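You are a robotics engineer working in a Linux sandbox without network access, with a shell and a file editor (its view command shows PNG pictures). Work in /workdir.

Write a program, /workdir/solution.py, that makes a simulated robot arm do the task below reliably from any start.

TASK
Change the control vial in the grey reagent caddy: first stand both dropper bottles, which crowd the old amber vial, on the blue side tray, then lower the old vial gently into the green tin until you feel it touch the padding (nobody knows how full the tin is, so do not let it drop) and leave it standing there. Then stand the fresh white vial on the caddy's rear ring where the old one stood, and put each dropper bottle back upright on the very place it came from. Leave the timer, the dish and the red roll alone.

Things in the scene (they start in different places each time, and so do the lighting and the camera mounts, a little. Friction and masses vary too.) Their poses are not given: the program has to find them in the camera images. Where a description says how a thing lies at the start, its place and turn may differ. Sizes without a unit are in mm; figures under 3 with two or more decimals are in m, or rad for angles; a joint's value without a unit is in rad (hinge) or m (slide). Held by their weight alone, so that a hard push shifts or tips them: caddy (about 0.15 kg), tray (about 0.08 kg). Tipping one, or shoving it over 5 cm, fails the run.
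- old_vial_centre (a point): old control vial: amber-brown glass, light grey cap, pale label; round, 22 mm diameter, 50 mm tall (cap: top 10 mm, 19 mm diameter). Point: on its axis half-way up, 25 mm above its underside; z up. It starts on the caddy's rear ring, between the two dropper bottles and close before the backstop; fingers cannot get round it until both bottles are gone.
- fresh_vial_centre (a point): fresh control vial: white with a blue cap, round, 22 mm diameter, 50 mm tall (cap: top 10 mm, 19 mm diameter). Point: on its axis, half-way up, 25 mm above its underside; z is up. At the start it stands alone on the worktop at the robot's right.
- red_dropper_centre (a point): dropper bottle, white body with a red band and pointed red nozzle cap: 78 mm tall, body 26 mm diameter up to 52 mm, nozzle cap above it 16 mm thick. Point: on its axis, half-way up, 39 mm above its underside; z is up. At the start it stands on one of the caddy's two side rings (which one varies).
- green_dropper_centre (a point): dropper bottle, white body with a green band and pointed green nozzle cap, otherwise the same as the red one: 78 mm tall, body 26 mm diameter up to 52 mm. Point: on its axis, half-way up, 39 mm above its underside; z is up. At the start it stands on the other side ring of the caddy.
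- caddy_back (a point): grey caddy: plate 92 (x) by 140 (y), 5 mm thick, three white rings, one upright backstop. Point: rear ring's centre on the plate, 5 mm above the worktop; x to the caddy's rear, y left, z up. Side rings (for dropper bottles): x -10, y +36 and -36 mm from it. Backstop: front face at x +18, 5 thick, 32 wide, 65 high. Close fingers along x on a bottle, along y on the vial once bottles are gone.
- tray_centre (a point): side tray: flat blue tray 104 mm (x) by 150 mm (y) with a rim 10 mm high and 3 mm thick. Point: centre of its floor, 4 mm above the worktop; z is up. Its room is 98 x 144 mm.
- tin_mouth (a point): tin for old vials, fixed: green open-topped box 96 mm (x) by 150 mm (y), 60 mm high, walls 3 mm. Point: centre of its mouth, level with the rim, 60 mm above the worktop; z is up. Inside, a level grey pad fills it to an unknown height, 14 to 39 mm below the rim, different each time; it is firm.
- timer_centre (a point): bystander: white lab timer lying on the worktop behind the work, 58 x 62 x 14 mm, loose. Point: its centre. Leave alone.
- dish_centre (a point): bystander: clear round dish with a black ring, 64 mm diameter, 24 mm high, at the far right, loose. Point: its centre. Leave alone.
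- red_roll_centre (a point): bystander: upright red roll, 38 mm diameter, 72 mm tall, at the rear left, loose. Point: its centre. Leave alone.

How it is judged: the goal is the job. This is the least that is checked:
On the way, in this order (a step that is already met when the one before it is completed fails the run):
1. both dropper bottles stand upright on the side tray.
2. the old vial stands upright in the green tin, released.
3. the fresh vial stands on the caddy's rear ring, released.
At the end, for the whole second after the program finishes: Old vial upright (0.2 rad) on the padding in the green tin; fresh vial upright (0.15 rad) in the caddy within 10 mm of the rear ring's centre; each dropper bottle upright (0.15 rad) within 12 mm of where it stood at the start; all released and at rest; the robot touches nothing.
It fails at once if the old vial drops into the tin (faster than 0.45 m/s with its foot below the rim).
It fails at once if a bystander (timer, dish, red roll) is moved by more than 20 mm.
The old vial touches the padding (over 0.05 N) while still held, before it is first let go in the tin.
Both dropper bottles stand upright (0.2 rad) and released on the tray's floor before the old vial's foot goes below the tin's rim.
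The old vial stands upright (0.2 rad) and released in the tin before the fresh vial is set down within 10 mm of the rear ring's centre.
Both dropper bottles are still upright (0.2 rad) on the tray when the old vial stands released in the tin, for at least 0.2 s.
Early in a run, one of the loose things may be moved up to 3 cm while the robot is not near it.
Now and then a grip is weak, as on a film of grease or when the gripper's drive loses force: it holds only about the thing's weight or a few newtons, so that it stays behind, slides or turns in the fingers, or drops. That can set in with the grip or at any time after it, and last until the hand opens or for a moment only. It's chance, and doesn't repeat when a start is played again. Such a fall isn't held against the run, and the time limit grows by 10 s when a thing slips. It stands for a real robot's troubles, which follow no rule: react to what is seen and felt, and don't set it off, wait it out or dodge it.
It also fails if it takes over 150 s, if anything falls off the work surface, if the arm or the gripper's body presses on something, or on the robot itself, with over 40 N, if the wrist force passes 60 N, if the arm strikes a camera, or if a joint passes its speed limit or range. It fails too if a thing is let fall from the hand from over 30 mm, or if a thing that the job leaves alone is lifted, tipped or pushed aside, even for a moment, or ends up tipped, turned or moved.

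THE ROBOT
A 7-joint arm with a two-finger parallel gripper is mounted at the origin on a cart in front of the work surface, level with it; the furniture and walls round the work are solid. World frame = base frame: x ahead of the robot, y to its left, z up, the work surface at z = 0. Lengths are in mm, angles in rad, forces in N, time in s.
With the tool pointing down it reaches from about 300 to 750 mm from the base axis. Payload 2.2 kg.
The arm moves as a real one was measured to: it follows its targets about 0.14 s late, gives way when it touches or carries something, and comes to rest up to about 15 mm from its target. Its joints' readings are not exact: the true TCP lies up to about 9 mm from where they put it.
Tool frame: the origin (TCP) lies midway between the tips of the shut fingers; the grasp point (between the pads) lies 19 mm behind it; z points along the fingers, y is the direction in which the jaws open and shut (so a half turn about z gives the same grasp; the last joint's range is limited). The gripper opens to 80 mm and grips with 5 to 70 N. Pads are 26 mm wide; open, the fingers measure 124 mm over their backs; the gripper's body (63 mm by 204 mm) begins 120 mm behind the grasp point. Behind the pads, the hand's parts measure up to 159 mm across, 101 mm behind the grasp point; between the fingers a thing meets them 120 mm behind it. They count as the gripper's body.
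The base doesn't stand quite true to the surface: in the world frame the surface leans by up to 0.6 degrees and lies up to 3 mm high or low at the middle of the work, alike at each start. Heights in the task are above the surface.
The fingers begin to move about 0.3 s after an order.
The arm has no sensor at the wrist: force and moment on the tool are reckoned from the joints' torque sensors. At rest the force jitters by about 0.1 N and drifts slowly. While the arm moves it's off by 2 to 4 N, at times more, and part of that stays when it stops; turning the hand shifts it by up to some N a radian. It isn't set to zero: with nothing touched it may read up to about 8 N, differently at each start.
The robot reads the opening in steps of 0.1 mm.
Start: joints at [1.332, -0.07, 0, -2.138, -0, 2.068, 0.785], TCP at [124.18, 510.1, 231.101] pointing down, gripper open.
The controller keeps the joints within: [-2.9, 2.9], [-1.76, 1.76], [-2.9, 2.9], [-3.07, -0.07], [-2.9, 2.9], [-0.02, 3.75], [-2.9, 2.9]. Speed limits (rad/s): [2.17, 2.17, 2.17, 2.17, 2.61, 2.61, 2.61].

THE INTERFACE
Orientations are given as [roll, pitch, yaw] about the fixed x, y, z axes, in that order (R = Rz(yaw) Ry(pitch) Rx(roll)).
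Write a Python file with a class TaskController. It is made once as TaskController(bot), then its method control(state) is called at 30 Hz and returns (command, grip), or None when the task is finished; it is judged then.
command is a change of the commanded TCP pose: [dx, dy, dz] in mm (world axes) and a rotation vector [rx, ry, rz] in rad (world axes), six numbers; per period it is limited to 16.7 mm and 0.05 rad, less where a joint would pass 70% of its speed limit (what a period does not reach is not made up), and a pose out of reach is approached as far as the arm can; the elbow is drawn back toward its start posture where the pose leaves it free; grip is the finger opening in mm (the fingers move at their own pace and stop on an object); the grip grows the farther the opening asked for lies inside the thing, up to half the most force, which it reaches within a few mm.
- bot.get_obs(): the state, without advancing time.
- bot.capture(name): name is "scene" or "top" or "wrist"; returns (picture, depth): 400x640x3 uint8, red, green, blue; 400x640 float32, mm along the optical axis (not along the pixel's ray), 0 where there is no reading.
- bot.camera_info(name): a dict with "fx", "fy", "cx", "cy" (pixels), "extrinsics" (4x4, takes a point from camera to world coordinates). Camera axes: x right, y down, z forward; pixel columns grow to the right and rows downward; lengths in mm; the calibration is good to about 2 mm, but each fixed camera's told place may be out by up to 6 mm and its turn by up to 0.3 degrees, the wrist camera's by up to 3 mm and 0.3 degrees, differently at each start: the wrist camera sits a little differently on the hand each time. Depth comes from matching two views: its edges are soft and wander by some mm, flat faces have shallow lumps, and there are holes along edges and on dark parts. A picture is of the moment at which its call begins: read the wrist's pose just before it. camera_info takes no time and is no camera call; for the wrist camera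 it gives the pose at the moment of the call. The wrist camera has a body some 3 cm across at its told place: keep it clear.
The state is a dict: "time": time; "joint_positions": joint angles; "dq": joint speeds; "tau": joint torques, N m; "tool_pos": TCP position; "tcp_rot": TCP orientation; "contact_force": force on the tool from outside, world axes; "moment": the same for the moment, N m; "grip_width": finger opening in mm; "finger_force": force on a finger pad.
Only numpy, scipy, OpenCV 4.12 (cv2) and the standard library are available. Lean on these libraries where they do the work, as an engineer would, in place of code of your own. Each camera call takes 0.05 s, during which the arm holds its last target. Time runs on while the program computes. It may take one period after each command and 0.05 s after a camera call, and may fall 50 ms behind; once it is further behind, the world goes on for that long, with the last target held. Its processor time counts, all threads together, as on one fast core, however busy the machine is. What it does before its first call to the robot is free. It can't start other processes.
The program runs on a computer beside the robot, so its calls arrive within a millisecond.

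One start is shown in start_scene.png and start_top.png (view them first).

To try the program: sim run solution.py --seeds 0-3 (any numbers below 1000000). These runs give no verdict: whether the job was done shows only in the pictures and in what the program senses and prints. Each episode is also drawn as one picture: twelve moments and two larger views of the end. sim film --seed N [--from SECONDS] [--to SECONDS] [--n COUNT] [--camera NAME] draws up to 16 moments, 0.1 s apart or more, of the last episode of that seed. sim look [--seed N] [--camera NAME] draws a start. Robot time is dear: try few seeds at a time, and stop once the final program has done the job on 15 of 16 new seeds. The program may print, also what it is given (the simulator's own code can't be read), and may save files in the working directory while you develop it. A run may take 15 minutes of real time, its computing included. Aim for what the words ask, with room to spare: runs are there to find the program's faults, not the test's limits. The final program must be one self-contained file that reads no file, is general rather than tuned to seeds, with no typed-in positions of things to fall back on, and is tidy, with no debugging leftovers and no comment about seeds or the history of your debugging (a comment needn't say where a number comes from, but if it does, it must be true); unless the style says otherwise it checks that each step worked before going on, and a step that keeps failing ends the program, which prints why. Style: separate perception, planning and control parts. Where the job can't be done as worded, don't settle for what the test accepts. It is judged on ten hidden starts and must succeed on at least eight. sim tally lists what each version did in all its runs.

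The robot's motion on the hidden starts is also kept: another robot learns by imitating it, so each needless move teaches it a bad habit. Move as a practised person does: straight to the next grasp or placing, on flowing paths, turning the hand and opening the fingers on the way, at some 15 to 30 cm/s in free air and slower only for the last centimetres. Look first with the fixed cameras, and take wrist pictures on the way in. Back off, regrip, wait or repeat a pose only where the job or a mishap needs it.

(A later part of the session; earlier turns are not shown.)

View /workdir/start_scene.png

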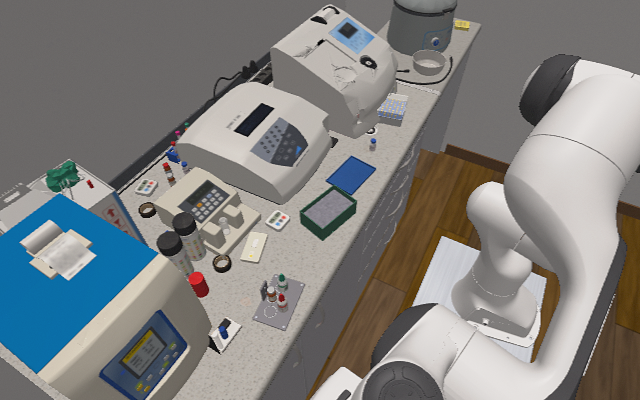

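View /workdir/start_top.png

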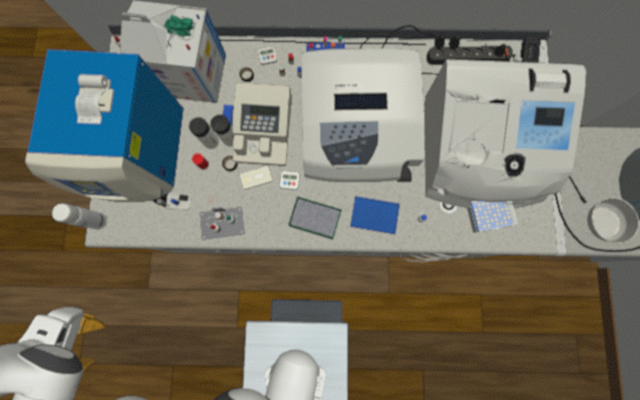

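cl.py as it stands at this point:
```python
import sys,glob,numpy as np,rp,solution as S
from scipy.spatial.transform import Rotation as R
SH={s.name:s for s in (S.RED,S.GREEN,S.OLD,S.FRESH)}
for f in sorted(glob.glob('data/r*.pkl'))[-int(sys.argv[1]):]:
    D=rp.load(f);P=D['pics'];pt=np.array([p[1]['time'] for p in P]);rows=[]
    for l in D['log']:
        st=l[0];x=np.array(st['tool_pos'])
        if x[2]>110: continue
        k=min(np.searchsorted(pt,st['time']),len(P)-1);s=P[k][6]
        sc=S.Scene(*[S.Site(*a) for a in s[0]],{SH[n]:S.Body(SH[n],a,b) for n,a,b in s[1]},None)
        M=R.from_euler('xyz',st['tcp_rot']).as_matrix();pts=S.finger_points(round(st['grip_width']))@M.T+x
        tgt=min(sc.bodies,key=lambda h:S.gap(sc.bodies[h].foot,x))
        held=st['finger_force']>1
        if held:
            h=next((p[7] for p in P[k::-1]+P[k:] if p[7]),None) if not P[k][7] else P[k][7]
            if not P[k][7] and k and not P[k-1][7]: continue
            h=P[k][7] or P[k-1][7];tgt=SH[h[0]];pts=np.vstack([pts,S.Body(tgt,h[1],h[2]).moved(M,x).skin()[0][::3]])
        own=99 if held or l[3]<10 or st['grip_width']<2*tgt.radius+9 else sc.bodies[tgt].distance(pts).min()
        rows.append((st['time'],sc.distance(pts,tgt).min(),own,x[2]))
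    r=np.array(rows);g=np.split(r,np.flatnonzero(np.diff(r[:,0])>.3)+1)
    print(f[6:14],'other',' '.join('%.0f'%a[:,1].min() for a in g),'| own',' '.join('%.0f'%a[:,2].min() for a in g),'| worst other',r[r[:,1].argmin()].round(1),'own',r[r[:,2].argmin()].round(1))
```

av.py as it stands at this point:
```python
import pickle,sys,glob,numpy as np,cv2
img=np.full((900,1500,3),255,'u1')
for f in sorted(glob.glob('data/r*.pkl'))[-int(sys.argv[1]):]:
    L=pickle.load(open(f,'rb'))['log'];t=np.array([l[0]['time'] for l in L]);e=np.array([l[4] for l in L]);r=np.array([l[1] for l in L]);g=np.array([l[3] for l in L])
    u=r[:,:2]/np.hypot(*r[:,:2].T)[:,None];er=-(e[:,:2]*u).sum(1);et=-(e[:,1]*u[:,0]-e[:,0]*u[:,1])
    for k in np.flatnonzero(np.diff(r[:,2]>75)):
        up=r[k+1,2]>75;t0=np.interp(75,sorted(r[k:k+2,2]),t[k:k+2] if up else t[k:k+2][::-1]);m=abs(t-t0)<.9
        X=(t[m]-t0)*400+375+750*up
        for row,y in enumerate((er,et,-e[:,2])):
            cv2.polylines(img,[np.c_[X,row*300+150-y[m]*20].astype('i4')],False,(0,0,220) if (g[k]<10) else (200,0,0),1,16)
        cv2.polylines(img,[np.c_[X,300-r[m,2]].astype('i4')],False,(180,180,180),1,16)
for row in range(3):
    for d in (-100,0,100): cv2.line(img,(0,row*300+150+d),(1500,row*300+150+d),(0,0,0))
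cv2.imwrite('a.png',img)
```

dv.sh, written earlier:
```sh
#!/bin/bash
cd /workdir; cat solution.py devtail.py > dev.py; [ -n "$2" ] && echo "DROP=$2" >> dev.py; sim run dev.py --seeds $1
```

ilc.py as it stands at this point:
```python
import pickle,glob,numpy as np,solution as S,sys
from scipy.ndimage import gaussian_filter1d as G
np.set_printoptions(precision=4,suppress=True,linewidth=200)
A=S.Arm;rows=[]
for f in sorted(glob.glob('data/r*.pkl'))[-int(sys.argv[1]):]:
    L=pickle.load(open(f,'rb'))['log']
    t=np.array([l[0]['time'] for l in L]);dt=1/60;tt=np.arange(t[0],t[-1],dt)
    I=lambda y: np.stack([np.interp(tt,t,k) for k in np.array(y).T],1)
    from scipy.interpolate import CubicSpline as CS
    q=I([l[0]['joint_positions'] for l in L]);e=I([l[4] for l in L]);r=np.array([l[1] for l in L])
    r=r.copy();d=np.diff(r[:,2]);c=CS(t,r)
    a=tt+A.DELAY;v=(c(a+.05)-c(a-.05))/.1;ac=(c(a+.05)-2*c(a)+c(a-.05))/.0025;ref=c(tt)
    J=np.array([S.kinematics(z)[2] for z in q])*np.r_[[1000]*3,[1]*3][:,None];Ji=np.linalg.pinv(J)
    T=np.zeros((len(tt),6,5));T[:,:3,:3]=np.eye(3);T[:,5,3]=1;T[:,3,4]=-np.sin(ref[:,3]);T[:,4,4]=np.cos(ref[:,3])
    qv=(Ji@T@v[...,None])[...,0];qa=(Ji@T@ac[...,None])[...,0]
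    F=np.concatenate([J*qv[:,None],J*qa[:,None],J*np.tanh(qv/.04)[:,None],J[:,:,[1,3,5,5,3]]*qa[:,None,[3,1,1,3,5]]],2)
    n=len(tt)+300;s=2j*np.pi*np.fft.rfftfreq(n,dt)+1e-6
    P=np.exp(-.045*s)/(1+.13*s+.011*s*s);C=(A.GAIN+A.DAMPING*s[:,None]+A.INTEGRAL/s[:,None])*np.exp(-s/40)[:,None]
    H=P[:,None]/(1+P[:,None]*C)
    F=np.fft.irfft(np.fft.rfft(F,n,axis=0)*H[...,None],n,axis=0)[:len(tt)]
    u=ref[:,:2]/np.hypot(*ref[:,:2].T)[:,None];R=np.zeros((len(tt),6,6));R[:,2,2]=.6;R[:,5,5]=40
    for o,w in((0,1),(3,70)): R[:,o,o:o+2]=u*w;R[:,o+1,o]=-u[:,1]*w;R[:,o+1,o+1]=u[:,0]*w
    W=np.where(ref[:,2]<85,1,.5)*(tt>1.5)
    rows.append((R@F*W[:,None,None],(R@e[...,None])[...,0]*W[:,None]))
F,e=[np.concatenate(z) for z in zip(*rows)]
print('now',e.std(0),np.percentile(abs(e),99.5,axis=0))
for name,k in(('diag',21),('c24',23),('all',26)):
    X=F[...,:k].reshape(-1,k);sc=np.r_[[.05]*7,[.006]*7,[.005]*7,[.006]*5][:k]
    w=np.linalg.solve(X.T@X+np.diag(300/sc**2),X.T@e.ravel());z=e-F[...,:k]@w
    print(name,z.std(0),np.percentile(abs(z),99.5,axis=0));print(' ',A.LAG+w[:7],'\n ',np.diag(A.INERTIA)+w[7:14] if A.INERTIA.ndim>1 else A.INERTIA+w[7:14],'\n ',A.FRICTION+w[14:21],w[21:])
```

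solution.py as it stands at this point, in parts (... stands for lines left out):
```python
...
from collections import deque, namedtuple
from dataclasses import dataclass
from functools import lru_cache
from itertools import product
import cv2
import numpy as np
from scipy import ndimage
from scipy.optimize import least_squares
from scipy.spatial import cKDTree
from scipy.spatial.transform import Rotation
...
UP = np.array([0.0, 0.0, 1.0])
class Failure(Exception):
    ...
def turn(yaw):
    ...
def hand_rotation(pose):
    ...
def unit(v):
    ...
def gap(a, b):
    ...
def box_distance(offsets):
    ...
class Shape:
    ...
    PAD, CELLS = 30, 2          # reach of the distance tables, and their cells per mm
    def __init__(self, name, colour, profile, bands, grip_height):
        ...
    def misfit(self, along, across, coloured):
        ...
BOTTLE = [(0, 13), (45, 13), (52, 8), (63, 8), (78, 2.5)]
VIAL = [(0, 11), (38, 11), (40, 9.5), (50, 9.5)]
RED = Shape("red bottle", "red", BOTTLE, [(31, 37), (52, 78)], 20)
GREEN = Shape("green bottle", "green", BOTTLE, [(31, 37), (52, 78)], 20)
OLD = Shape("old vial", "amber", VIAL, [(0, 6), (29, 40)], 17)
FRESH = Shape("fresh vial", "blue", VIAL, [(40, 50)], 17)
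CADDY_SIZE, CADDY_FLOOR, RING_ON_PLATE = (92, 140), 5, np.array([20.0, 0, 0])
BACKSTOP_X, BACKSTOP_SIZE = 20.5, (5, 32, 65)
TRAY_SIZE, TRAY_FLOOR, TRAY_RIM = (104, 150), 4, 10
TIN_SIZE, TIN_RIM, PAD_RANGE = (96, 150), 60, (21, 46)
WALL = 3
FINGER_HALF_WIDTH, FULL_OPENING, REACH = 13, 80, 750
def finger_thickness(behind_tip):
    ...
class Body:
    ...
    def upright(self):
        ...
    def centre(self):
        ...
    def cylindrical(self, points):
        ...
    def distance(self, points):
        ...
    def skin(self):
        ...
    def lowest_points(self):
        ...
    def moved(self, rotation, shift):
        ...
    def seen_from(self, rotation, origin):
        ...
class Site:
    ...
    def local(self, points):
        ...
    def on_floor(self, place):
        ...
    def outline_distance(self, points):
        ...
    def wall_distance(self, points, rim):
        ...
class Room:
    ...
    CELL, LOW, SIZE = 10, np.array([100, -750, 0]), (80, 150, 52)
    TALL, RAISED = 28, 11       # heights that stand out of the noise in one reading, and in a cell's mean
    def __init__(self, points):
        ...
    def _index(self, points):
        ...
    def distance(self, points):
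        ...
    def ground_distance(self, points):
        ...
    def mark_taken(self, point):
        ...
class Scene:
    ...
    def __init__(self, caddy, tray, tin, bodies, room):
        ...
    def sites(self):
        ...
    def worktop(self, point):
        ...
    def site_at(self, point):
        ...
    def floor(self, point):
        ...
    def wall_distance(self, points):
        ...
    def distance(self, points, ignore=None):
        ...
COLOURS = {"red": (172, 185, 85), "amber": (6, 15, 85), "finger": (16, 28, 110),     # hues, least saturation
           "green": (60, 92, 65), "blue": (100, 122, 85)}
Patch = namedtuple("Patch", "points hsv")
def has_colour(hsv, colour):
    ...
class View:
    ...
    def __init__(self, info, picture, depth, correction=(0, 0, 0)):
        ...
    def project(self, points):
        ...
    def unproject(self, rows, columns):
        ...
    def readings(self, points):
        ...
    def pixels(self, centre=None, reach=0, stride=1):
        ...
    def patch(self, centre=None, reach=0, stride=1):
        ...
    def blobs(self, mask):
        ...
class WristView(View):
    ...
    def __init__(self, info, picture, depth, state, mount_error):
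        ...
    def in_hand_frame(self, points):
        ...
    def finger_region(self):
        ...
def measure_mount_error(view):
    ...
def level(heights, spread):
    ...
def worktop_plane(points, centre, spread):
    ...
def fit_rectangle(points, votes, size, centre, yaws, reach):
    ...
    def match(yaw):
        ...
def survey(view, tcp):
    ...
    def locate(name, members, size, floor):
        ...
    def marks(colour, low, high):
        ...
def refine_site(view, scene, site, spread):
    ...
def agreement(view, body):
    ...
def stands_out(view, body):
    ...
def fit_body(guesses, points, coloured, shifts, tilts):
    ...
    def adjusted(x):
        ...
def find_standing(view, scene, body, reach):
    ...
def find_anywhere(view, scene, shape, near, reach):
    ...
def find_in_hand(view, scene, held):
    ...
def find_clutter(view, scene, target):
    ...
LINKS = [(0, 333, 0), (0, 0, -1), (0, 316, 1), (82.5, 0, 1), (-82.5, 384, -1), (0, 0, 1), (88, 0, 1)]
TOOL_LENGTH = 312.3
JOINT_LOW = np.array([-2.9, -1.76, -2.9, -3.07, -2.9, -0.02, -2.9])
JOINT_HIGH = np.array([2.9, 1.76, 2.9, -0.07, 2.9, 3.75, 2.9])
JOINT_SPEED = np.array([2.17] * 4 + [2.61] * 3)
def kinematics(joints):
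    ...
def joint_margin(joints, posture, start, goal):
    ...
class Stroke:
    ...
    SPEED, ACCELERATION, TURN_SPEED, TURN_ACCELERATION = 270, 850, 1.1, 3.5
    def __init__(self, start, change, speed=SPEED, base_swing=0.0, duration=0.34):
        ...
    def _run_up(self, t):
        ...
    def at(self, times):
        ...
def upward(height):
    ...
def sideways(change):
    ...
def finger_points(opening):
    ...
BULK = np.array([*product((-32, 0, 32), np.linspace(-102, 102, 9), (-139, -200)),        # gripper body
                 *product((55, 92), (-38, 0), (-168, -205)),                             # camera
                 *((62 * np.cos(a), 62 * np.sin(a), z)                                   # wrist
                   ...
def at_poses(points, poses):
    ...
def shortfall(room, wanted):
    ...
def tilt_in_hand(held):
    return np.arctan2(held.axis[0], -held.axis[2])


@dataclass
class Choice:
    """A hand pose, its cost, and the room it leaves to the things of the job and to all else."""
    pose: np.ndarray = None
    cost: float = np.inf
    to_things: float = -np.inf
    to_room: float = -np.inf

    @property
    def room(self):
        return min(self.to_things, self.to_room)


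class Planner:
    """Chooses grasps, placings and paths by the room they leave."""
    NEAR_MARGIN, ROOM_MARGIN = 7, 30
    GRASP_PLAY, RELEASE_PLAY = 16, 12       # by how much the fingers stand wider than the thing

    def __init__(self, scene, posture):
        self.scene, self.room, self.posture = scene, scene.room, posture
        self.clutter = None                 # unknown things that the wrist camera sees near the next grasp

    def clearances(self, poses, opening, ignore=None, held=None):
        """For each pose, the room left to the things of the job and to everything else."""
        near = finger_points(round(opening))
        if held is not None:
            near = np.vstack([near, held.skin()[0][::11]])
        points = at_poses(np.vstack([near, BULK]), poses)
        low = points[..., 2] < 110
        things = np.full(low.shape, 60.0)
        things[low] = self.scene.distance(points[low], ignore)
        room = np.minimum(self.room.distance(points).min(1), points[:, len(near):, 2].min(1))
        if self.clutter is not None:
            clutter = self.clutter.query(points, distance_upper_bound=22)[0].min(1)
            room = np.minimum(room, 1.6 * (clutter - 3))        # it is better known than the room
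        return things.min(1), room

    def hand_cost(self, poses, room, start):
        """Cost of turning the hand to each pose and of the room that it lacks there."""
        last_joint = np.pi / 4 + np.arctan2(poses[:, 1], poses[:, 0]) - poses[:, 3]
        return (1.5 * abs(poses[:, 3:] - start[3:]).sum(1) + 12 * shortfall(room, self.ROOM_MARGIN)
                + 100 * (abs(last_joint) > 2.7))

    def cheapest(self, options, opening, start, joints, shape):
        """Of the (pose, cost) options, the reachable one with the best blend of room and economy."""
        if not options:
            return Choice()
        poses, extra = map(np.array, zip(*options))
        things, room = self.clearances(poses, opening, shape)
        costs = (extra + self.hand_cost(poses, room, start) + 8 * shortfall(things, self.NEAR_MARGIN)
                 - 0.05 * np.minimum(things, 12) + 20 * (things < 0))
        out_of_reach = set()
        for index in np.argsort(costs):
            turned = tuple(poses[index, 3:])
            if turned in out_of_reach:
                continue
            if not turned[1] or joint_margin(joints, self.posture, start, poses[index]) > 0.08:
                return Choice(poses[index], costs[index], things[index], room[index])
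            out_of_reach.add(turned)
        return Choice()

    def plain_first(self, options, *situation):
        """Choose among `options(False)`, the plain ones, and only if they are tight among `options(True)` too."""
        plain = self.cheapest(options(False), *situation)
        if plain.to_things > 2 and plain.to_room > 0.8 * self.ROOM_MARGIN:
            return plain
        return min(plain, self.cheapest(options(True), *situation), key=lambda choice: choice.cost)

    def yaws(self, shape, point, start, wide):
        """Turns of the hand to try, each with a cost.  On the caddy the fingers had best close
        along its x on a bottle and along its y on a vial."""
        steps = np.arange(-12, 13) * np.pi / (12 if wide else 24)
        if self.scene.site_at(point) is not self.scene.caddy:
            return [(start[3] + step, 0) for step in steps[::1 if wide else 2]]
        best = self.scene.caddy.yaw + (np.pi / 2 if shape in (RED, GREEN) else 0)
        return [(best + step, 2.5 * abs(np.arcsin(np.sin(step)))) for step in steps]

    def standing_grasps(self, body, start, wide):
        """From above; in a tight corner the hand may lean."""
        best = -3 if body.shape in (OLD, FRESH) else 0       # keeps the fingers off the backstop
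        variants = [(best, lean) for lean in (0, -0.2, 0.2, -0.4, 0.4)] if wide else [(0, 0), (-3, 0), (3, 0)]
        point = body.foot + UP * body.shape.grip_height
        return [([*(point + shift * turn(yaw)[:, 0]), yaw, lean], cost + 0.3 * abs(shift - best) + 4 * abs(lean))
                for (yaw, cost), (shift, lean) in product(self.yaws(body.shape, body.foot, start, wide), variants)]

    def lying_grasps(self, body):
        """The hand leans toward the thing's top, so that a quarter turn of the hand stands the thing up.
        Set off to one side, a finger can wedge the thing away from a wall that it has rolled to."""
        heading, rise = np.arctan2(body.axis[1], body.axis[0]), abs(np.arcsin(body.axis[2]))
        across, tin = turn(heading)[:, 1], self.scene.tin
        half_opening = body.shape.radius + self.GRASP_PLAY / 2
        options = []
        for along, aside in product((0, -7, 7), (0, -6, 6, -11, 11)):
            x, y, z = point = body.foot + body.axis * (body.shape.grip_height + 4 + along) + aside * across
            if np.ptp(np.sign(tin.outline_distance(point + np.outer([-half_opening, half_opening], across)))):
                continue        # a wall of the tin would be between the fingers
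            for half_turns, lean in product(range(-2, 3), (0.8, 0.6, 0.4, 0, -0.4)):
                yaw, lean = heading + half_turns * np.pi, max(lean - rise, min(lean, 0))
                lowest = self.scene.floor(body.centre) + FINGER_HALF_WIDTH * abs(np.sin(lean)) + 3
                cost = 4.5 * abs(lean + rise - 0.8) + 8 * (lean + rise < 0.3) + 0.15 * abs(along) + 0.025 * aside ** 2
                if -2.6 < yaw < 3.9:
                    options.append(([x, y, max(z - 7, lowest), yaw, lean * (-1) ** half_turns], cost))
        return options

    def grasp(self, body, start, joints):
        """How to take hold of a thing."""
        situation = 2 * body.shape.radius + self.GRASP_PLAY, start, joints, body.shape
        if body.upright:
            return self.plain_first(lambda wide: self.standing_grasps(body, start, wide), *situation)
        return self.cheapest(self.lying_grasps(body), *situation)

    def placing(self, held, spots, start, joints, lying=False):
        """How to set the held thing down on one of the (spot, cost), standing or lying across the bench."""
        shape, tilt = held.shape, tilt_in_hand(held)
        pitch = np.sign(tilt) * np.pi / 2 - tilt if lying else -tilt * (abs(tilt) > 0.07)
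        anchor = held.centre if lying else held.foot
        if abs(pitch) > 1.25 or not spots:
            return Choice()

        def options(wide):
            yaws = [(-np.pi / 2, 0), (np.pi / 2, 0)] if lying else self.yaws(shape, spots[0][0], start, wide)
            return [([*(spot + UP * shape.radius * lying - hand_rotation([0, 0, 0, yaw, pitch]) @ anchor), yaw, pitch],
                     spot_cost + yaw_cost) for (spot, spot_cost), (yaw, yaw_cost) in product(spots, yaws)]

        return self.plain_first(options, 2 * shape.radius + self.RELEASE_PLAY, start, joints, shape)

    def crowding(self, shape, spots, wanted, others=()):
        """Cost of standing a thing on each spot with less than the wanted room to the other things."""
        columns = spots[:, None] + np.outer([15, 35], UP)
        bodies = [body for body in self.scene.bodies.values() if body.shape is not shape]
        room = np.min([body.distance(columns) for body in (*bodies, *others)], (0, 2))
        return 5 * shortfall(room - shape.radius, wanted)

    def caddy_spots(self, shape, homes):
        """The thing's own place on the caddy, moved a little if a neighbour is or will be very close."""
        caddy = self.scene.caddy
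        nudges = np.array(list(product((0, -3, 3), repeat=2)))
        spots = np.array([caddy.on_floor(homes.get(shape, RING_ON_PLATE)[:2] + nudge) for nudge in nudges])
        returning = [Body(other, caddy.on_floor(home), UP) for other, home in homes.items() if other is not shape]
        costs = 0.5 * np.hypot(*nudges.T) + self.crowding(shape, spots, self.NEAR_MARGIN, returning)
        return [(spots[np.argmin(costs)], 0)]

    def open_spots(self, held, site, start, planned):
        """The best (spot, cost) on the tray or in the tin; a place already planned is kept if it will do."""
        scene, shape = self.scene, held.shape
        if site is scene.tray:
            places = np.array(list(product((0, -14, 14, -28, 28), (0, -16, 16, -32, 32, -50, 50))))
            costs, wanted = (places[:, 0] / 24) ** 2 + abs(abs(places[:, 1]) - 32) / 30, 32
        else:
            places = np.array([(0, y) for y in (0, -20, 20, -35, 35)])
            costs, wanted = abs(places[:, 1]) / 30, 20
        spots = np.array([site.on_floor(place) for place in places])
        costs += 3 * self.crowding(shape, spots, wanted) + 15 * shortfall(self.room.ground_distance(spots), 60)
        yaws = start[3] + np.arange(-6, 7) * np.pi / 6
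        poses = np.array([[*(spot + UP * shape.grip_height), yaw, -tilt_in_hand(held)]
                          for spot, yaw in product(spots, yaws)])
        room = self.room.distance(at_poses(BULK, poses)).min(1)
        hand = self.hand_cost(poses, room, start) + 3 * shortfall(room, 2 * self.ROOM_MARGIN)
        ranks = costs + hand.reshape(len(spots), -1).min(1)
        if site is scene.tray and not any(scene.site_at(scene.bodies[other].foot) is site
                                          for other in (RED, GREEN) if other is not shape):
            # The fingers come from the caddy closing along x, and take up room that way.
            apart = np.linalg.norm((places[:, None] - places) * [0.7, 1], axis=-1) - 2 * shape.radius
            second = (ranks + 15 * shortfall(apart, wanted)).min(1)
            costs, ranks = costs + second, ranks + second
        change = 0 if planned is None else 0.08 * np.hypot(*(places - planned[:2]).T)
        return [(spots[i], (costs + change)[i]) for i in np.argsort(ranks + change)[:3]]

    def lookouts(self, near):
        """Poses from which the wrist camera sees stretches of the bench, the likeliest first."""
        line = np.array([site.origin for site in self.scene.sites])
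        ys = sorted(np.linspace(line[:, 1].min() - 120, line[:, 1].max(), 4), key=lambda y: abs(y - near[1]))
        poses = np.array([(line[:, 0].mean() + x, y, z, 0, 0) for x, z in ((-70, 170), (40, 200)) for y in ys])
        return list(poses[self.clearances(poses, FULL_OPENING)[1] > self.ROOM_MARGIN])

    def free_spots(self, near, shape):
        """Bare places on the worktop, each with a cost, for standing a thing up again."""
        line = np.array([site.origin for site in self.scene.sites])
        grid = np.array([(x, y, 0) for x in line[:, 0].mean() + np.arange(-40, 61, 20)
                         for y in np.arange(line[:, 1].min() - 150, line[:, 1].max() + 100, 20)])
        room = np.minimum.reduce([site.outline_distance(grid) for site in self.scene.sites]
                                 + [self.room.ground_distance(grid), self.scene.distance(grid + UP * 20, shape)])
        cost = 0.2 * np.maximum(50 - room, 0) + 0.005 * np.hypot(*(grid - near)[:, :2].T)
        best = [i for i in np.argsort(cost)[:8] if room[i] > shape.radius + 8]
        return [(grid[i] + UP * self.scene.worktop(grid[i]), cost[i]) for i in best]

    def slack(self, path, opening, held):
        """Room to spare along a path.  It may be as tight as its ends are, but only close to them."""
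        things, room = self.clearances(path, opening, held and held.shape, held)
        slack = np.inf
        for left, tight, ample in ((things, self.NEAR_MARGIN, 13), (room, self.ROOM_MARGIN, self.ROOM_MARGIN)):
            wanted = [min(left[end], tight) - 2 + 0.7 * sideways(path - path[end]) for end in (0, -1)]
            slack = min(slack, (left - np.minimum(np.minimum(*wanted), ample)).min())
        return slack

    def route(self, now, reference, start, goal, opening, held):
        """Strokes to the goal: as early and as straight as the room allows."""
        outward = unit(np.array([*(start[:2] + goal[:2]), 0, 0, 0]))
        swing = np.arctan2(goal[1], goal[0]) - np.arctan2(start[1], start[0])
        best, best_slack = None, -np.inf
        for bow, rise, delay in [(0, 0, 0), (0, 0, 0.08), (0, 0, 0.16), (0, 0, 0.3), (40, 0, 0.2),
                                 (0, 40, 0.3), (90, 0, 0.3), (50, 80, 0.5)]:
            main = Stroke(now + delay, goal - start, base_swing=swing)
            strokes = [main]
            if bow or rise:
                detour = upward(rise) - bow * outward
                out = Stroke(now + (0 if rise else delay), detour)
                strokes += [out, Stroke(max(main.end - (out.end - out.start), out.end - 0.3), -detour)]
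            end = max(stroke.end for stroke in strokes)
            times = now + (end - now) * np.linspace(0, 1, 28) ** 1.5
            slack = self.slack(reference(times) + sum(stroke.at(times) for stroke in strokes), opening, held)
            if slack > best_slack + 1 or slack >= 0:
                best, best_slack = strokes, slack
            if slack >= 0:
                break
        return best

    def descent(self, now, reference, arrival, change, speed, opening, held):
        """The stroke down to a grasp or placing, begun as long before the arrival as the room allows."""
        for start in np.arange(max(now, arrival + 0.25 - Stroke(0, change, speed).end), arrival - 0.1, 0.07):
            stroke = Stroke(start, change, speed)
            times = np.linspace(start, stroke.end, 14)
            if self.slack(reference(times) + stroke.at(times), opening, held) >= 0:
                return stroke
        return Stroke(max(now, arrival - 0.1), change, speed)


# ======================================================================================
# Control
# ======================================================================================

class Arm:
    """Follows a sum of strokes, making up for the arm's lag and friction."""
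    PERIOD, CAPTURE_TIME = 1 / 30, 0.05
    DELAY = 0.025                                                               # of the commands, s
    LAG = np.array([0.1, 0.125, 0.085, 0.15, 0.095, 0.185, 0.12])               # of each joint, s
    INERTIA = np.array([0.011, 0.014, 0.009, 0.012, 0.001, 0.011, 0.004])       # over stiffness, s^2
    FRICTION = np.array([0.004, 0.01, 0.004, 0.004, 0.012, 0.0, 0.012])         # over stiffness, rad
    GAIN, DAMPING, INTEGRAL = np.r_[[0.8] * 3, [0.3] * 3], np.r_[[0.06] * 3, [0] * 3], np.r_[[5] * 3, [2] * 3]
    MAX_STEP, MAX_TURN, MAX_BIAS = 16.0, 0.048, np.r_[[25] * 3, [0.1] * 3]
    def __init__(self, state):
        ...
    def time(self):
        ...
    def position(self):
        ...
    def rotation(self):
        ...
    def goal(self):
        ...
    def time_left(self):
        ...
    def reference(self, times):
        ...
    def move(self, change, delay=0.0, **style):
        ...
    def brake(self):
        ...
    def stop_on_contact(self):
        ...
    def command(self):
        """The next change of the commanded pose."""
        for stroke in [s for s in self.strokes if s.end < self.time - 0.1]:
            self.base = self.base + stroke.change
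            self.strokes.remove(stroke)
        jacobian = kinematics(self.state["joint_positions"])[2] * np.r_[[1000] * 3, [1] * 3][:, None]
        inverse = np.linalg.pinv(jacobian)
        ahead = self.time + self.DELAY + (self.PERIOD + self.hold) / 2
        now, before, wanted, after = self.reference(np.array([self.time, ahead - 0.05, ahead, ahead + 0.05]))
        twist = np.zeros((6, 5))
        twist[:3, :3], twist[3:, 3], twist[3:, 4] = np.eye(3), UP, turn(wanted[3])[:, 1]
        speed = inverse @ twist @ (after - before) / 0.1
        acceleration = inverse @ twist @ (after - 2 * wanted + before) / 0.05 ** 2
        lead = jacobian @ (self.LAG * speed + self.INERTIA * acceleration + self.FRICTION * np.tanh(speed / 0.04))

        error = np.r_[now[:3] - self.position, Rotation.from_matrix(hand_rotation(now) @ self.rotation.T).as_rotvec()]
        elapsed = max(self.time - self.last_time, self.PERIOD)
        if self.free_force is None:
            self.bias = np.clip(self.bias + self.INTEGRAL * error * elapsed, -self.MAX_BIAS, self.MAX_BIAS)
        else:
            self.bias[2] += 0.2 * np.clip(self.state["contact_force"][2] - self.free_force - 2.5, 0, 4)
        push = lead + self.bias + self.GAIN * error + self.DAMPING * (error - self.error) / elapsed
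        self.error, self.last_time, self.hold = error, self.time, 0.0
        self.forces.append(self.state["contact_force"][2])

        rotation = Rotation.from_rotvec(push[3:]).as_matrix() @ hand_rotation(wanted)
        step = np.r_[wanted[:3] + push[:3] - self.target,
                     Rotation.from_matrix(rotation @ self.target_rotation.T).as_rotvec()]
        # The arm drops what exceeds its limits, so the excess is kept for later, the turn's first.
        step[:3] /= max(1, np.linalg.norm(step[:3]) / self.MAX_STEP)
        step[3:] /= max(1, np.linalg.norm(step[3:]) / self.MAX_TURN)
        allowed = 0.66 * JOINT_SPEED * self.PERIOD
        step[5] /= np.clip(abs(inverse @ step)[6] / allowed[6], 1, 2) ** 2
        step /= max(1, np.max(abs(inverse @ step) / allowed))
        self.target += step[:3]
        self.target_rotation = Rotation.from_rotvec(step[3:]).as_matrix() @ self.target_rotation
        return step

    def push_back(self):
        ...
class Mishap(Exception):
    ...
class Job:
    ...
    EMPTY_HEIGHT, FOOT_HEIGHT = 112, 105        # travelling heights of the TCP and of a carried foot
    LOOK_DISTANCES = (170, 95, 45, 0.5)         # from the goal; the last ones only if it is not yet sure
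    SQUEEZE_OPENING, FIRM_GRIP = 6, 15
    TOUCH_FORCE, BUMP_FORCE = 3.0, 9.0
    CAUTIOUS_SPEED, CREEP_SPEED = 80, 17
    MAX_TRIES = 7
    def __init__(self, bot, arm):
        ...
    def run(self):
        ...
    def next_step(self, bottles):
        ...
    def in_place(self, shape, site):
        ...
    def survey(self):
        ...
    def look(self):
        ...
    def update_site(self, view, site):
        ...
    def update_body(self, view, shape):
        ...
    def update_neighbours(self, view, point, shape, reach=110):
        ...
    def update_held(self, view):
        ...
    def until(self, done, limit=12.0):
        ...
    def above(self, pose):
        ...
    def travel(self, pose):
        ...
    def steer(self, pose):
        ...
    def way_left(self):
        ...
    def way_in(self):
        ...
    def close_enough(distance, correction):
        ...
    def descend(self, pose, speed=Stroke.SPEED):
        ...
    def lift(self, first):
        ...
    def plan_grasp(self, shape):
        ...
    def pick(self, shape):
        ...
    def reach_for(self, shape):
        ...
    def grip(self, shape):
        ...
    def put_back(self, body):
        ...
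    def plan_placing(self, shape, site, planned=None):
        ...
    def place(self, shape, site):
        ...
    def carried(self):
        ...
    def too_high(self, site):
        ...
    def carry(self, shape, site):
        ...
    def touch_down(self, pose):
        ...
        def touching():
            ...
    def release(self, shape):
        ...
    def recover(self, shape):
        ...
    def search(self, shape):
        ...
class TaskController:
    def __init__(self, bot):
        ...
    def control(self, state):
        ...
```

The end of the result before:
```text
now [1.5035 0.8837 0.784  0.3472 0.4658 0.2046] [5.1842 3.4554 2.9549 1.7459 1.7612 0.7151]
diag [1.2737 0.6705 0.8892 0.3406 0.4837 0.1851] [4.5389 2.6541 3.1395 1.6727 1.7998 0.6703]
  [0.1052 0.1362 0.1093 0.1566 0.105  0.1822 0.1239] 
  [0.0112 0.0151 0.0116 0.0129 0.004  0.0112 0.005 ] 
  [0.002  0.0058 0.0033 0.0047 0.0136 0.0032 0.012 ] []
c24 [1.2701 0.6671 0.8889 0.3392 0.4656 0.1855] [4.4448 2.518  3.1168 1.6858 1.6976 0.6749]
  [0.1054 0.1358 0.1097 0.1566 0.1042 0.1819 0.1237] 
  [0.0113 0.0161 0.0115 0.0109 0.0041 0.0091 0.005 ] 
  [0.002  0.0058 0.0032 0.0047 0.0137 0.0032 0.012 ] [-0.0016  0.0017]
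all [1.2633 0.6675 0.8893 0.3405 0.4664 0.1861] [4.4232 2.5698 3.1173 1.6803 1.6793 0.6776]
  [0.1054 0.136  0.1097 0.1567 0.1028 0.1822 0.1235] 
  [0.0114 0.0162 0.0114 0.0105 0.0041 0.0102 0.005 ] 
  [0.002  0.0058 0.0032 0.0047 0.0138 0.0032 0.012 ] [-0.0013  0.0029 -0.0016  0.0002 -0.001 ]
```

```bash
cd /workdir && cat > av2.py <<'E'
import pickle,sys,glob,numpy as np,cv2,solution as S
img=np.full((1200,1500,3),255,'u1')
for f in sorted(glob.glob('data/r*.pkl'))[-int(sys.argv[1]):]:
    L=pickle.load(open(f,'rb'))['log'];t=np.array([l[0]['time'] for l in L]);e=np.array([l[4] for l in L]);r=np.array([l[1] for l in L]);g=np.array([l[3] for l in L])
    J=np.array([S.kinematics(l[0]['joint_positions'])[2] for l in L])*np.r_[[1000]*3,[1]*3][:,None];eq=-(np.linalg.pinv(J)@e[...,None])[...,0];dq=np.array([l[0]['dq'] for l in L])
    for k in np.flatnonzero(np.diff(r[:,2]>75)):
        up=r[k+1,2]>75;t0=np.interp(75,sorted(r[k:k+2,2]),t[k:k+2] if up else t[k:k+2][::-1]);m=abs(t-t0)<.9
        X=(t[m]-t0)*400+375+750*up
        for row,j in enumerate((1,3,5)):
            cv2.polylines(img,[np.c_[X,row*400+200-dq[m,j]*300].astype('i4')],False,(170,170,170),1,16)
            cv2.polylines(img,[np.c_[X,row*400+200-eq[m,j]*5000].astype('i4')],False,(0,0,220) if (g[k]<10) else (200,0,0),1,16)
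for row in range(3):
    for d in (-100,0,100): cv2.line(img,(0,row*400+200+d),(1500,row*400+200+d),(0,0,0))
cv2.imwrite('a.png',img)
E
python3 av2.py 2
```

View /workdir/a.png

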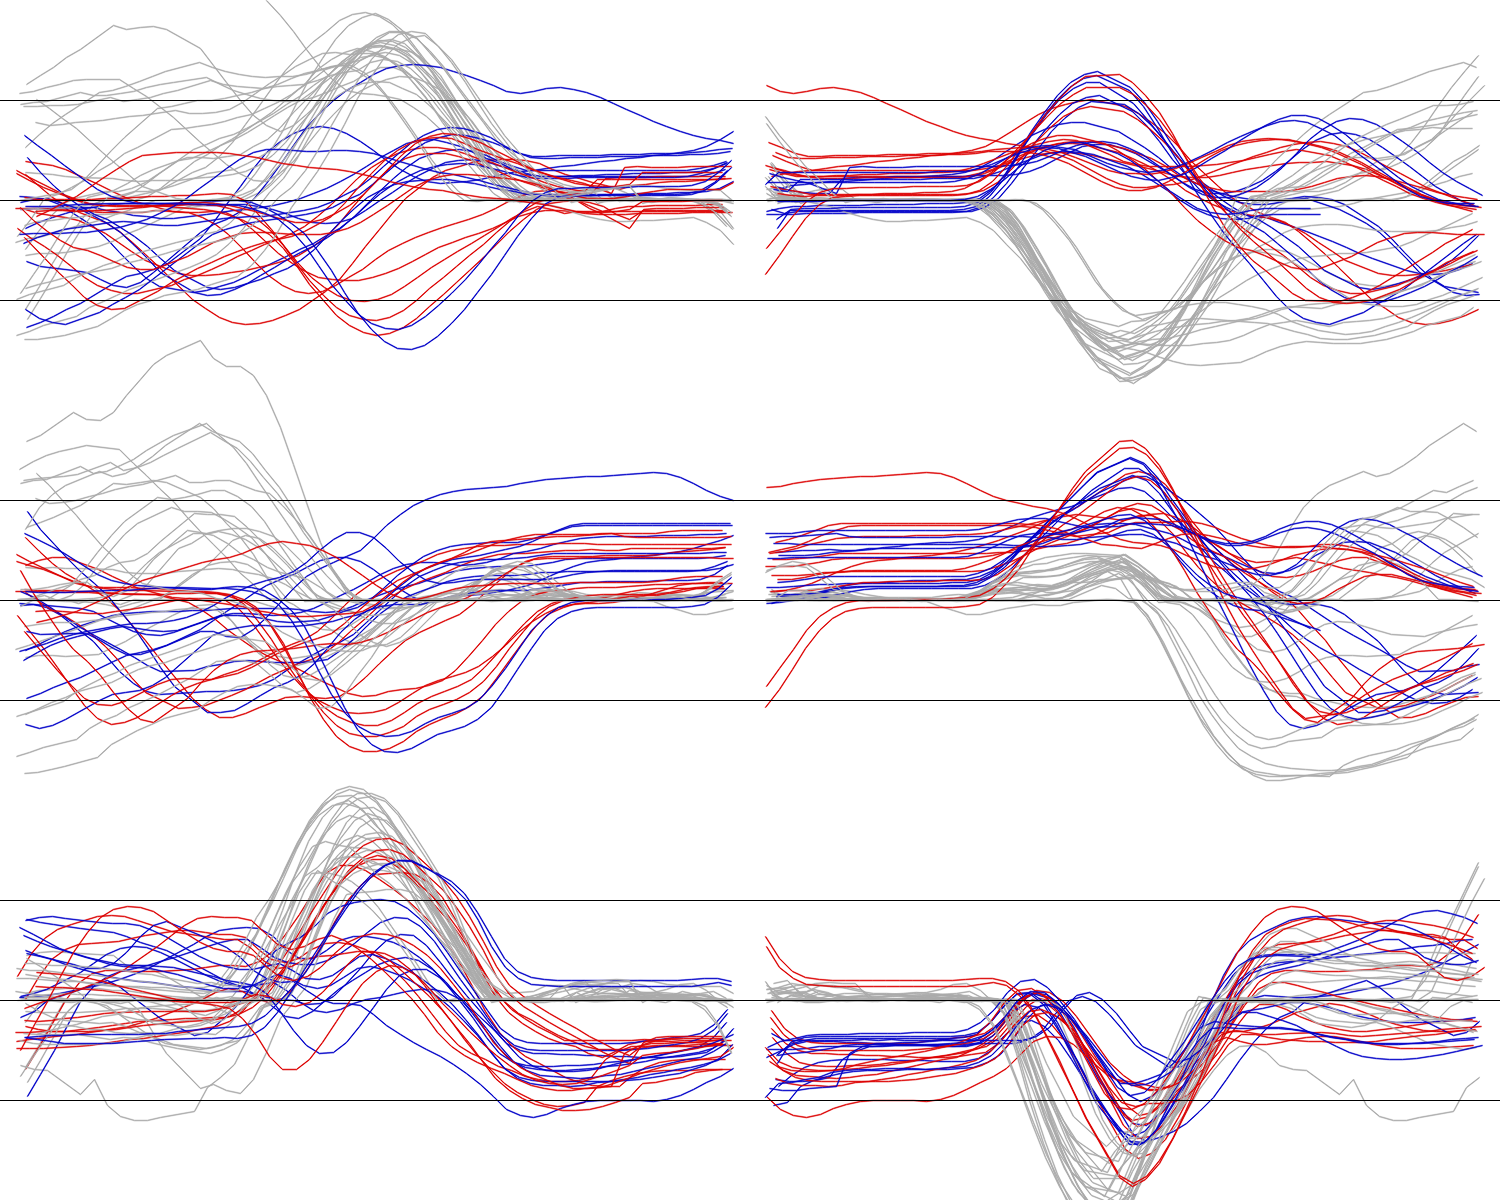

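```bash
cd /workdir && sed -e 's|^    n=len(tt)+300|    uu=np.c_[ref[:,:2]/np.hypot(*ref[:,:2].T)[:,None],np.zeros((len(tt),4))];vz=v[:,2];az=ac[:,2];F=np.concatenate([F[...,:21],uu[...,None]*np.c_[np.tanh(vz/10),vz/200,az/800,np.gradient(az,dt)/8000,abs(vz)/200,abs(az)/800][:,None]*200],2)\n&|' -e "s|(('diag',21),('c24',23),('all',26))|(('diag',21),('f',22),('v',23),('a',24),('j',25),('abs',27))|" -e 's|\[.006\]\*5|[.03]*6|' -e 's|w\[21:\]|w[21:]*200|' ilc.py > ilc2.py; python3 ilc2.py 7
```

```text
now [1.5035 0.8837 0.784  0.3472 0.4658 0.2046] [5.1842 3.4554 2.9549 1.7459 1.7612 0.7151]
diag [1.2737 0.6705 0.8892 0.3406 0.4837 0.1851] [4.5389 2.6541 3.1395 1.6727 1.7998 0.6703]
  [0.1052 0.1362 0.1093 0.1566 0.105  0.1822 0.1239] 
  [0.0112 0.0151 0.0116 0.0129 0.004  0.0112 0.005 ] 
  [0.002  0.0058 0.0033 0.0047 0.0136 0.0032 0.012 ] []
f [1.1739 0.6283 0.7677 0.3292 0.4147 0.1876] [3.7638 2.2748 2.8382 1.5674 1.3197 0.6821]
  [0.1056 0.1288 0.1103 0.1435 0.0997 0.1747 0.1233] 
  [0.0114 0.015  0.0116 0.0127 0.0035 0.0108 0.005 ] 
  [ 0.0021  0.0083  0.0029  0.0054  0.0134 -0.0054  0.0119] [-4.9253]
v [1.1659 0.6258 0.7774 0.3291 0.4193 0.1883] [3.7511 2.2689 2.8741 1.5501 1.342  0.6844]
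  [0.1058 0.1285 0.1101 0.1433 0.0989 0.1696 0.1232] 
  [0.0114 0.015  0.0116 0.0127 0.0036 0.0108 0.005 ] 
  [ 0.002   0.0081  0.0029  0.0054  0.0134 -0.0049  0.0119] [-4.6443 -0.8881]
a [1.1452 0.6159 0.772  0.3283 0.4123 0.1888] [3.69   2.099  2.8377 1.4946 1.2864 0.6913]
  [0.1058 0.1283 0.1104 0.1432 0.097  0.1697 0.1229] 
  [0.0113 0.0147 0.0112 0.0124 0.0027 0.0076 0.0049] 
  [ 0.002   0.0081  0.0028  0.0054  0.0135 -0.0048  0.0119] [-4.5747 -0.8391 -2.0323]
j [1.1396 0.616  0.7653 0.3283 0.4099 0.1887] [3.7591 2.0852 2.8067 1.4885 1.2767 0.6917]
  [0.1058 0.1285 0.1105 0.143  0.0968 0.1707 0.1229] 
  [0.0113 0.0147 0.0112 0.0124 0.0027 0.0076 0.0049] 
  [ 0.002   0.0081  0.0029  0.0053  0.0135 -0.005   0.0119] [-3.6593 -2.6287 -2.081  -1.4094]
abs [1.0657 0.6211 0.7429 0.3256 0.3988 0.1887] [3.4993 2.1397 2.7565 1.4842 1.193  0.6975]
  [0.1056 0.1302 0.11   0.142  0.0986 0.1723 0.123 ] 
  [0.0113 0.015  0.0113 0.0114 0.0026 0.0079 0.0049] 
  [ 0.002   0.0078  0.0029  0.005   0.0133 -0.0055  0.0119] [-3.2727 -3.3793 -1.3592 -1.6794 -1.3575 -1.3289]
```

```bash
cd /workdir && python3 - <<'E'
s=open('ilc.py').read()
a=s.index("    F=np.concatenate([J*qv");b=s.index("    n=len(tt)+300")
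s=s[:a]+'''    old=(J@(A.LAG*qv+A.INERTIA*qa+A.FRICTION*np.tanh(qv/.04))[...,None])
    Jf=J/np.r_[[1000]*3,[1]*3][:,None];Jf=Jf.copy();Jf[:,:3]+=np.cross(Jf[:,3:],[0,0,float(sys.argv[3])],axisa=1,axisc=1)
    K=np.diag([40,30,50,25,35,25,10.])+Jf.transpose(0,2,1)@(Jf*np.r_[[float(sys.argv[2])]*3,[15]*3][:,None]);JK=J@np.linalg.inv(K)
    F=np.concatenate([J*qv[:,None],J*qa[:,None],JK*np.tanh(qv/float(sys.argv[4]))[:,None]*100,J@qv[...,None],J@qa[...,None],old],2)
'''+s[b:]
s=s[:s.index("for name,k")]+'''e=e+F[...,-1]
for name,k in(('jointwise',list(range(21))),('common',list(range(14,23)))):
    X=F[...,k].reshape(-1,len(k));sc=np.r_[[.05]*7,[.006]*7,[.01]*7,1,1][k];w0=np.r_[[.12]*7,[.01]*7,[.005]*7,.12,.01][k]
    w=w0+np.linalg.solve(X.T@X+np.diag(300/sc**2),X.T@(e.ravel()-X@w0));z=e-F[...,k]@w
    print(name,z.std(0),np.percentile(abs(z),99.5,axis=0));print(' ',w)
'''
open('ilc3.py','w').write(s)
E
for a in "400 0.205 .04" "750 0.205 .04" "750 0 .04" "750 0.205 .02"; do echo $a; python3 ilc3.py 7 $a; done
```

```text
400 0.205 .04
now [1.5035 0.8837 0.784  0.3472 0.4658 0.2046] [5.1842 3.4554 2.9549 1.7459 1.7612 0.7151]
jointwise [1.0561 0.6368 0.4804 0.2835 0.3113 0.2153] [3.5253 2.1766 1.7633 1.2437 1.1505 0.8209]
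  [ 0.1058  0.1279  0.1103  0.1353  0.1052  0.1577  0.1197  0.0116  0.0152  0.0114  0.0124  0.0068  0.0109  0.008   0.0039  0.0173  0.0069  0.0074  0.0068 -0.0014  0.0033]
common [1.4319 0.8331 0.6198 0.3387 0.4156 0.269 ] [6.0785 3.0201 2.0001 1.6661 1.3559 1.0926]
  [0.0001 0.0214 0.0047 0.0051 0.0056 0.001  0.0037 0.1185 0.0137]
750 0.205 .04
now [1.5035 0.8837 0.784  0.3472 0.4658 0.2046] [5.1842 3.4554 2.9549 1.7459 1.7612 0.7151]
jointwise [1.0627 0.6333 0.4831 0.2735 0.2988 0.2136] [3.5548 2.2132 1.7512 1.1556 1.1244 0.8234]
  [ 0.108   0.1314  0.1118  0.138   0.1069  0.1583  0.1209  0.0114  0.0152  0.0113  0.0123  0.0068  0.011   0.008   0.0063  0.0231  0.0083  0.0112  0.0066 -0.0017  0.003 ]
common [1.4072 0.8445 0.5962 0.3324 0.4036 0.2681] [5.9314 3.048  1.9761 1.6019 1.3471 1.069 ]
  [0.0008 0.029  0.0052 0.0081 0.0053 0.0004 0.0036 0.1209 0.0137]
750 0 .04
now [1.5035 0.8837 0.784  0.3472 0.4658 0.2046] [5.1842 3.4554 2.9549 1.7459 1.7612 0.7151]
jointwise [1.0628 0.6931 0.4971 0.2785 0.2776 0.1955] [3.6005 2.306  1.8781 1.294  1.0526 0.8204]
  [ 0.1082  0.1286  0.1177  0.1421  0.1113  0.1566  0.1308  0.0113  0.0152  0.0115  0.0123  0.0071  0.0111  0.0078  0.0033  0.0227  0.0114  0.0114  0.0096 -0.002   0.0018]
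common [1.4625 0.8506 0.6166 0.3314 0.427  0.2591] [6.0766 3.1047 2.0194 1.6136 1.644  1.1347]
  [-0.0009  0.0276  0.0077  0.0089  0.0086  0.0029  0.0029  0.1208  0.0136]
750 0.205 .02
now [1.5035 0.8837 0.784  0.3472 0.4658 0.2046] [5.1842 3.4554 2.9549 1.7459 1.7612 0.7151]
jointwise [1.0851 0.6133 0.5043 0.2736 0.3139 0.211 ] [3.6571 2.2322 1.8707 1.2113 1.1855 0.7987]
  [ 0.1083  0.1333  0.1128  0.1417  0.1121  0.1606  0.1233  0.0115  0.0152  0.0114  0.0122  0.0068  0.0109  0.0079  0.0055  0.0217  0.0082  0.0089  0.0056 -0.0014  0.0027]
common [1.47   0.8301 0.6137 0.33   0.415  0.2702] [6.1591 3.1004 2.0493 1.6034 1.3254 1.0863]
  [-0.0002  0.0274  0.005   0.0055  0.0047  0.      0.0032  0.1228  0.0137]
```

```bash
cd /workdir && python3 ilc3.py 7 400 0 .04; python3 - <<'E'
exec(open('ed.py').read())
between("    LAG = np.array([0.1, 0.125","    GAIN, DAMPING",'''    LAG = np.array([0.108, 0.129, 0.117, 0.142, 0.11, 0.157, 0.128])            # of each joint, s
    INERTIA = np.array([0.011, 0.015, 0.0115, 0.012, 0.007, 0.011, 0.008])      # over stiffness, s^2
    FRICTION = np.array([0.35, 2.2, 1.1, 1.1, 0.9, 0.0, 0.2])                   # N m
    JOINT_STIFFNESS, TOOL_STIFFNESS = np.diag([40, 30, 50, 25, 35, 25, 10]), np.diag([750] * 3 + [15] * 3)
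''')
rep("""        jacobian = kinematics(self.state["joint_positions"])[2] * np.r_[[1000] * 3, [1] * 3][:, None]
""","""        jacobian = kinematics(self.state["joint_positions"])[2]
        stiffness = self.JOINT_STIFFNESS + jacobian.T @ self.TOOL_STIFFNESS @ jacobian
        jacobian[:3] *= 1000
""")
rep("""        lead = jacobian @ (self.LAG * speed + self.INERTIA * acceleration + self.FRICTION * np.tanh(speed / 0.04))
""","""        drag = np.linalg.solve(stiffness, self.FRICTION * np.tanh(speed / 0.04))
        lead = jacobian @ (self.LAG * speed + self.INERTIA * acceleration + drag)
""")
rep("GRASP_PLAY, RELEASE_PLAY = 16, 12 ","GRASP_PLAY, RELEASE_PLAY = 16, 14 ")
save()
E
./dv.sh 26-28; python3 sm.py 3; python3 cl.py 3; python3 av.py 3
```

View /workdir/a.png

```text
now [1.5035 0.8837 0.784  0.3472 0.4658 0.2046] [5.1842 3.4554 2.9549 1.7459 1.7612 0.7151]
jointwise [1.0571 0.6714 0.4876 0.2866 0.2657 0.2035] [3.5868 2.2197 1.8372 1.313  1.0346 0.8727]
  [ 0.1074  0.1263  0.1139  0.1383  0.1058  0.1572  0.13    0.0114  0.0152  0.0115  0.0124  0.0071  0.011   0.0078  0.0022  0.0172  0.0086  0.0091  0.0101 -0.002   0.0016]
common [1.4789 0.8317 0.6501 0.3356 0.3935 0.2679] [6.1465 3.0541 2.0591 1.6988 1.473  1.2265]
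  [-0.0006  0.0207  0.006   0.0065  0.0085  0.0024  0.0026  0.118   0.0136]
seed 26: ran (37.46 s, 0.23 s of it while the program computed)
  peaks (forces smoothed over 0.04 s; joint_speed as a share of its limit): {'wrist_N': 6.53, 'joint_speed': 0.46}
  printed:
    done after 36.1 s: everything stands in its place
    /workdir/data/r34033632.pkl
seed 27: ran (37.72 s, 0.27 s of it while the program computed)
  peaks (forces smoothed over 0.04 s; joint_speed as a share of its limit): {'wrist_N': 6.09, 'joint_speed': 0.47}
  printed:
    done after 36.3 s: everything stands in its place
    /workdir/data/r34022991.pkl
seed 28: ran (38.68 s, 0.22 s of it while the program computed)
  peaks (forces smoothed over 0.04 s; joint_speed as a share of its limit): {'wrist_N': 5.08, 'joint_speed': 0.46}
  printed:
    done after 37.3 s: everything stands in its place
    /workdir/data/r34026306.pkl
seed 26 drawn, picture: /workdir/pics/film_65_26.png
seed 27 drawn, picture: /workdir/pics/film_65_27.png
seed 28 drawn, picture: /workdir/pics/film_65_28.png
3 run
data/r34022991.pkl T 36.2 vmax 311 lat<85 3.7@2.9 ez 3.1 stall 0.17 rooms [6.6, 26.2, 16.4, 28.4, 8.9, 25.7, 42.3, 7.2, 12.3, 10.4, 27.7, 16.1] detours []
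    homes {'red': [-11.1, -35.6], 'green': [-7.3, 44.3], 'old': [-0.6, -0.4]} end err {'red': [-1.5, -0.5], 'green': [-1.0, -0.2], 'fresh': [-1.3, -1.7]}
data/r34026306.pkl T 37.3 vmax 300 lat<85 3.8@2.8 ez 2.5 stall 0.20 rooms [9.6, 19.6, 7.2, 24.2, 8.7, 17.0, 46.5, 7.1, 14.3, 11.1, 20.6, 6.6] detours []
    homes {'red': [27.5, -293.8], 'green': [-21.7, 36.2], 'old': [-0.8, -0.2]} end err {'red': [-52.3, 264.4], 'green': [0.7, -1.7], 'fresh': [1.6, -1.0]}
data/r34033632.pkl T 36.1 vmax 302 lat<85 4.2@14.0 ez 2.6 stall 0.43 rooms [12.5, 24.4, 6.0, 27.3, 36.9, 19.9, 60.0, 9.2, 14.0, 14.4, 27.6, 8.6] detours []
    homes {'red': [-50.8, -237.9], 'green': [-12.2, 35.0], 'old': [-28.8, -3.6]} end err {'red': [26.3, 196.1], 'green': [-0.9, -1.8], 'fresh': [1.5, -0.2]}
34022991 other 6 27 15 26 5 25 41 5 12 9 27 15 | own 6 4 6 3 7 5 7 4 7 4 6 4 | worst other [15.6  4.6 99.  30.2] own [12.5 32.9  3.3 33.2]
34026306 other 8 21 6 25 5 19 46 5 13 10 20 6 | own 7 4 7 4 7 4 7 4 7 4 6 4 | worst other [24.8  4.6 99.  63.9] own [36.4  5.7  3.9 27. ]
34033632 other 11 26 5 27 33 22 91 4 13 15 26 7 | own 7 4 7 4 7 4 8 4 6 4 7 4 | worst other [24.   4.5 99.  72.8] own [ 6.4 27.6  3.9 28.4]
```

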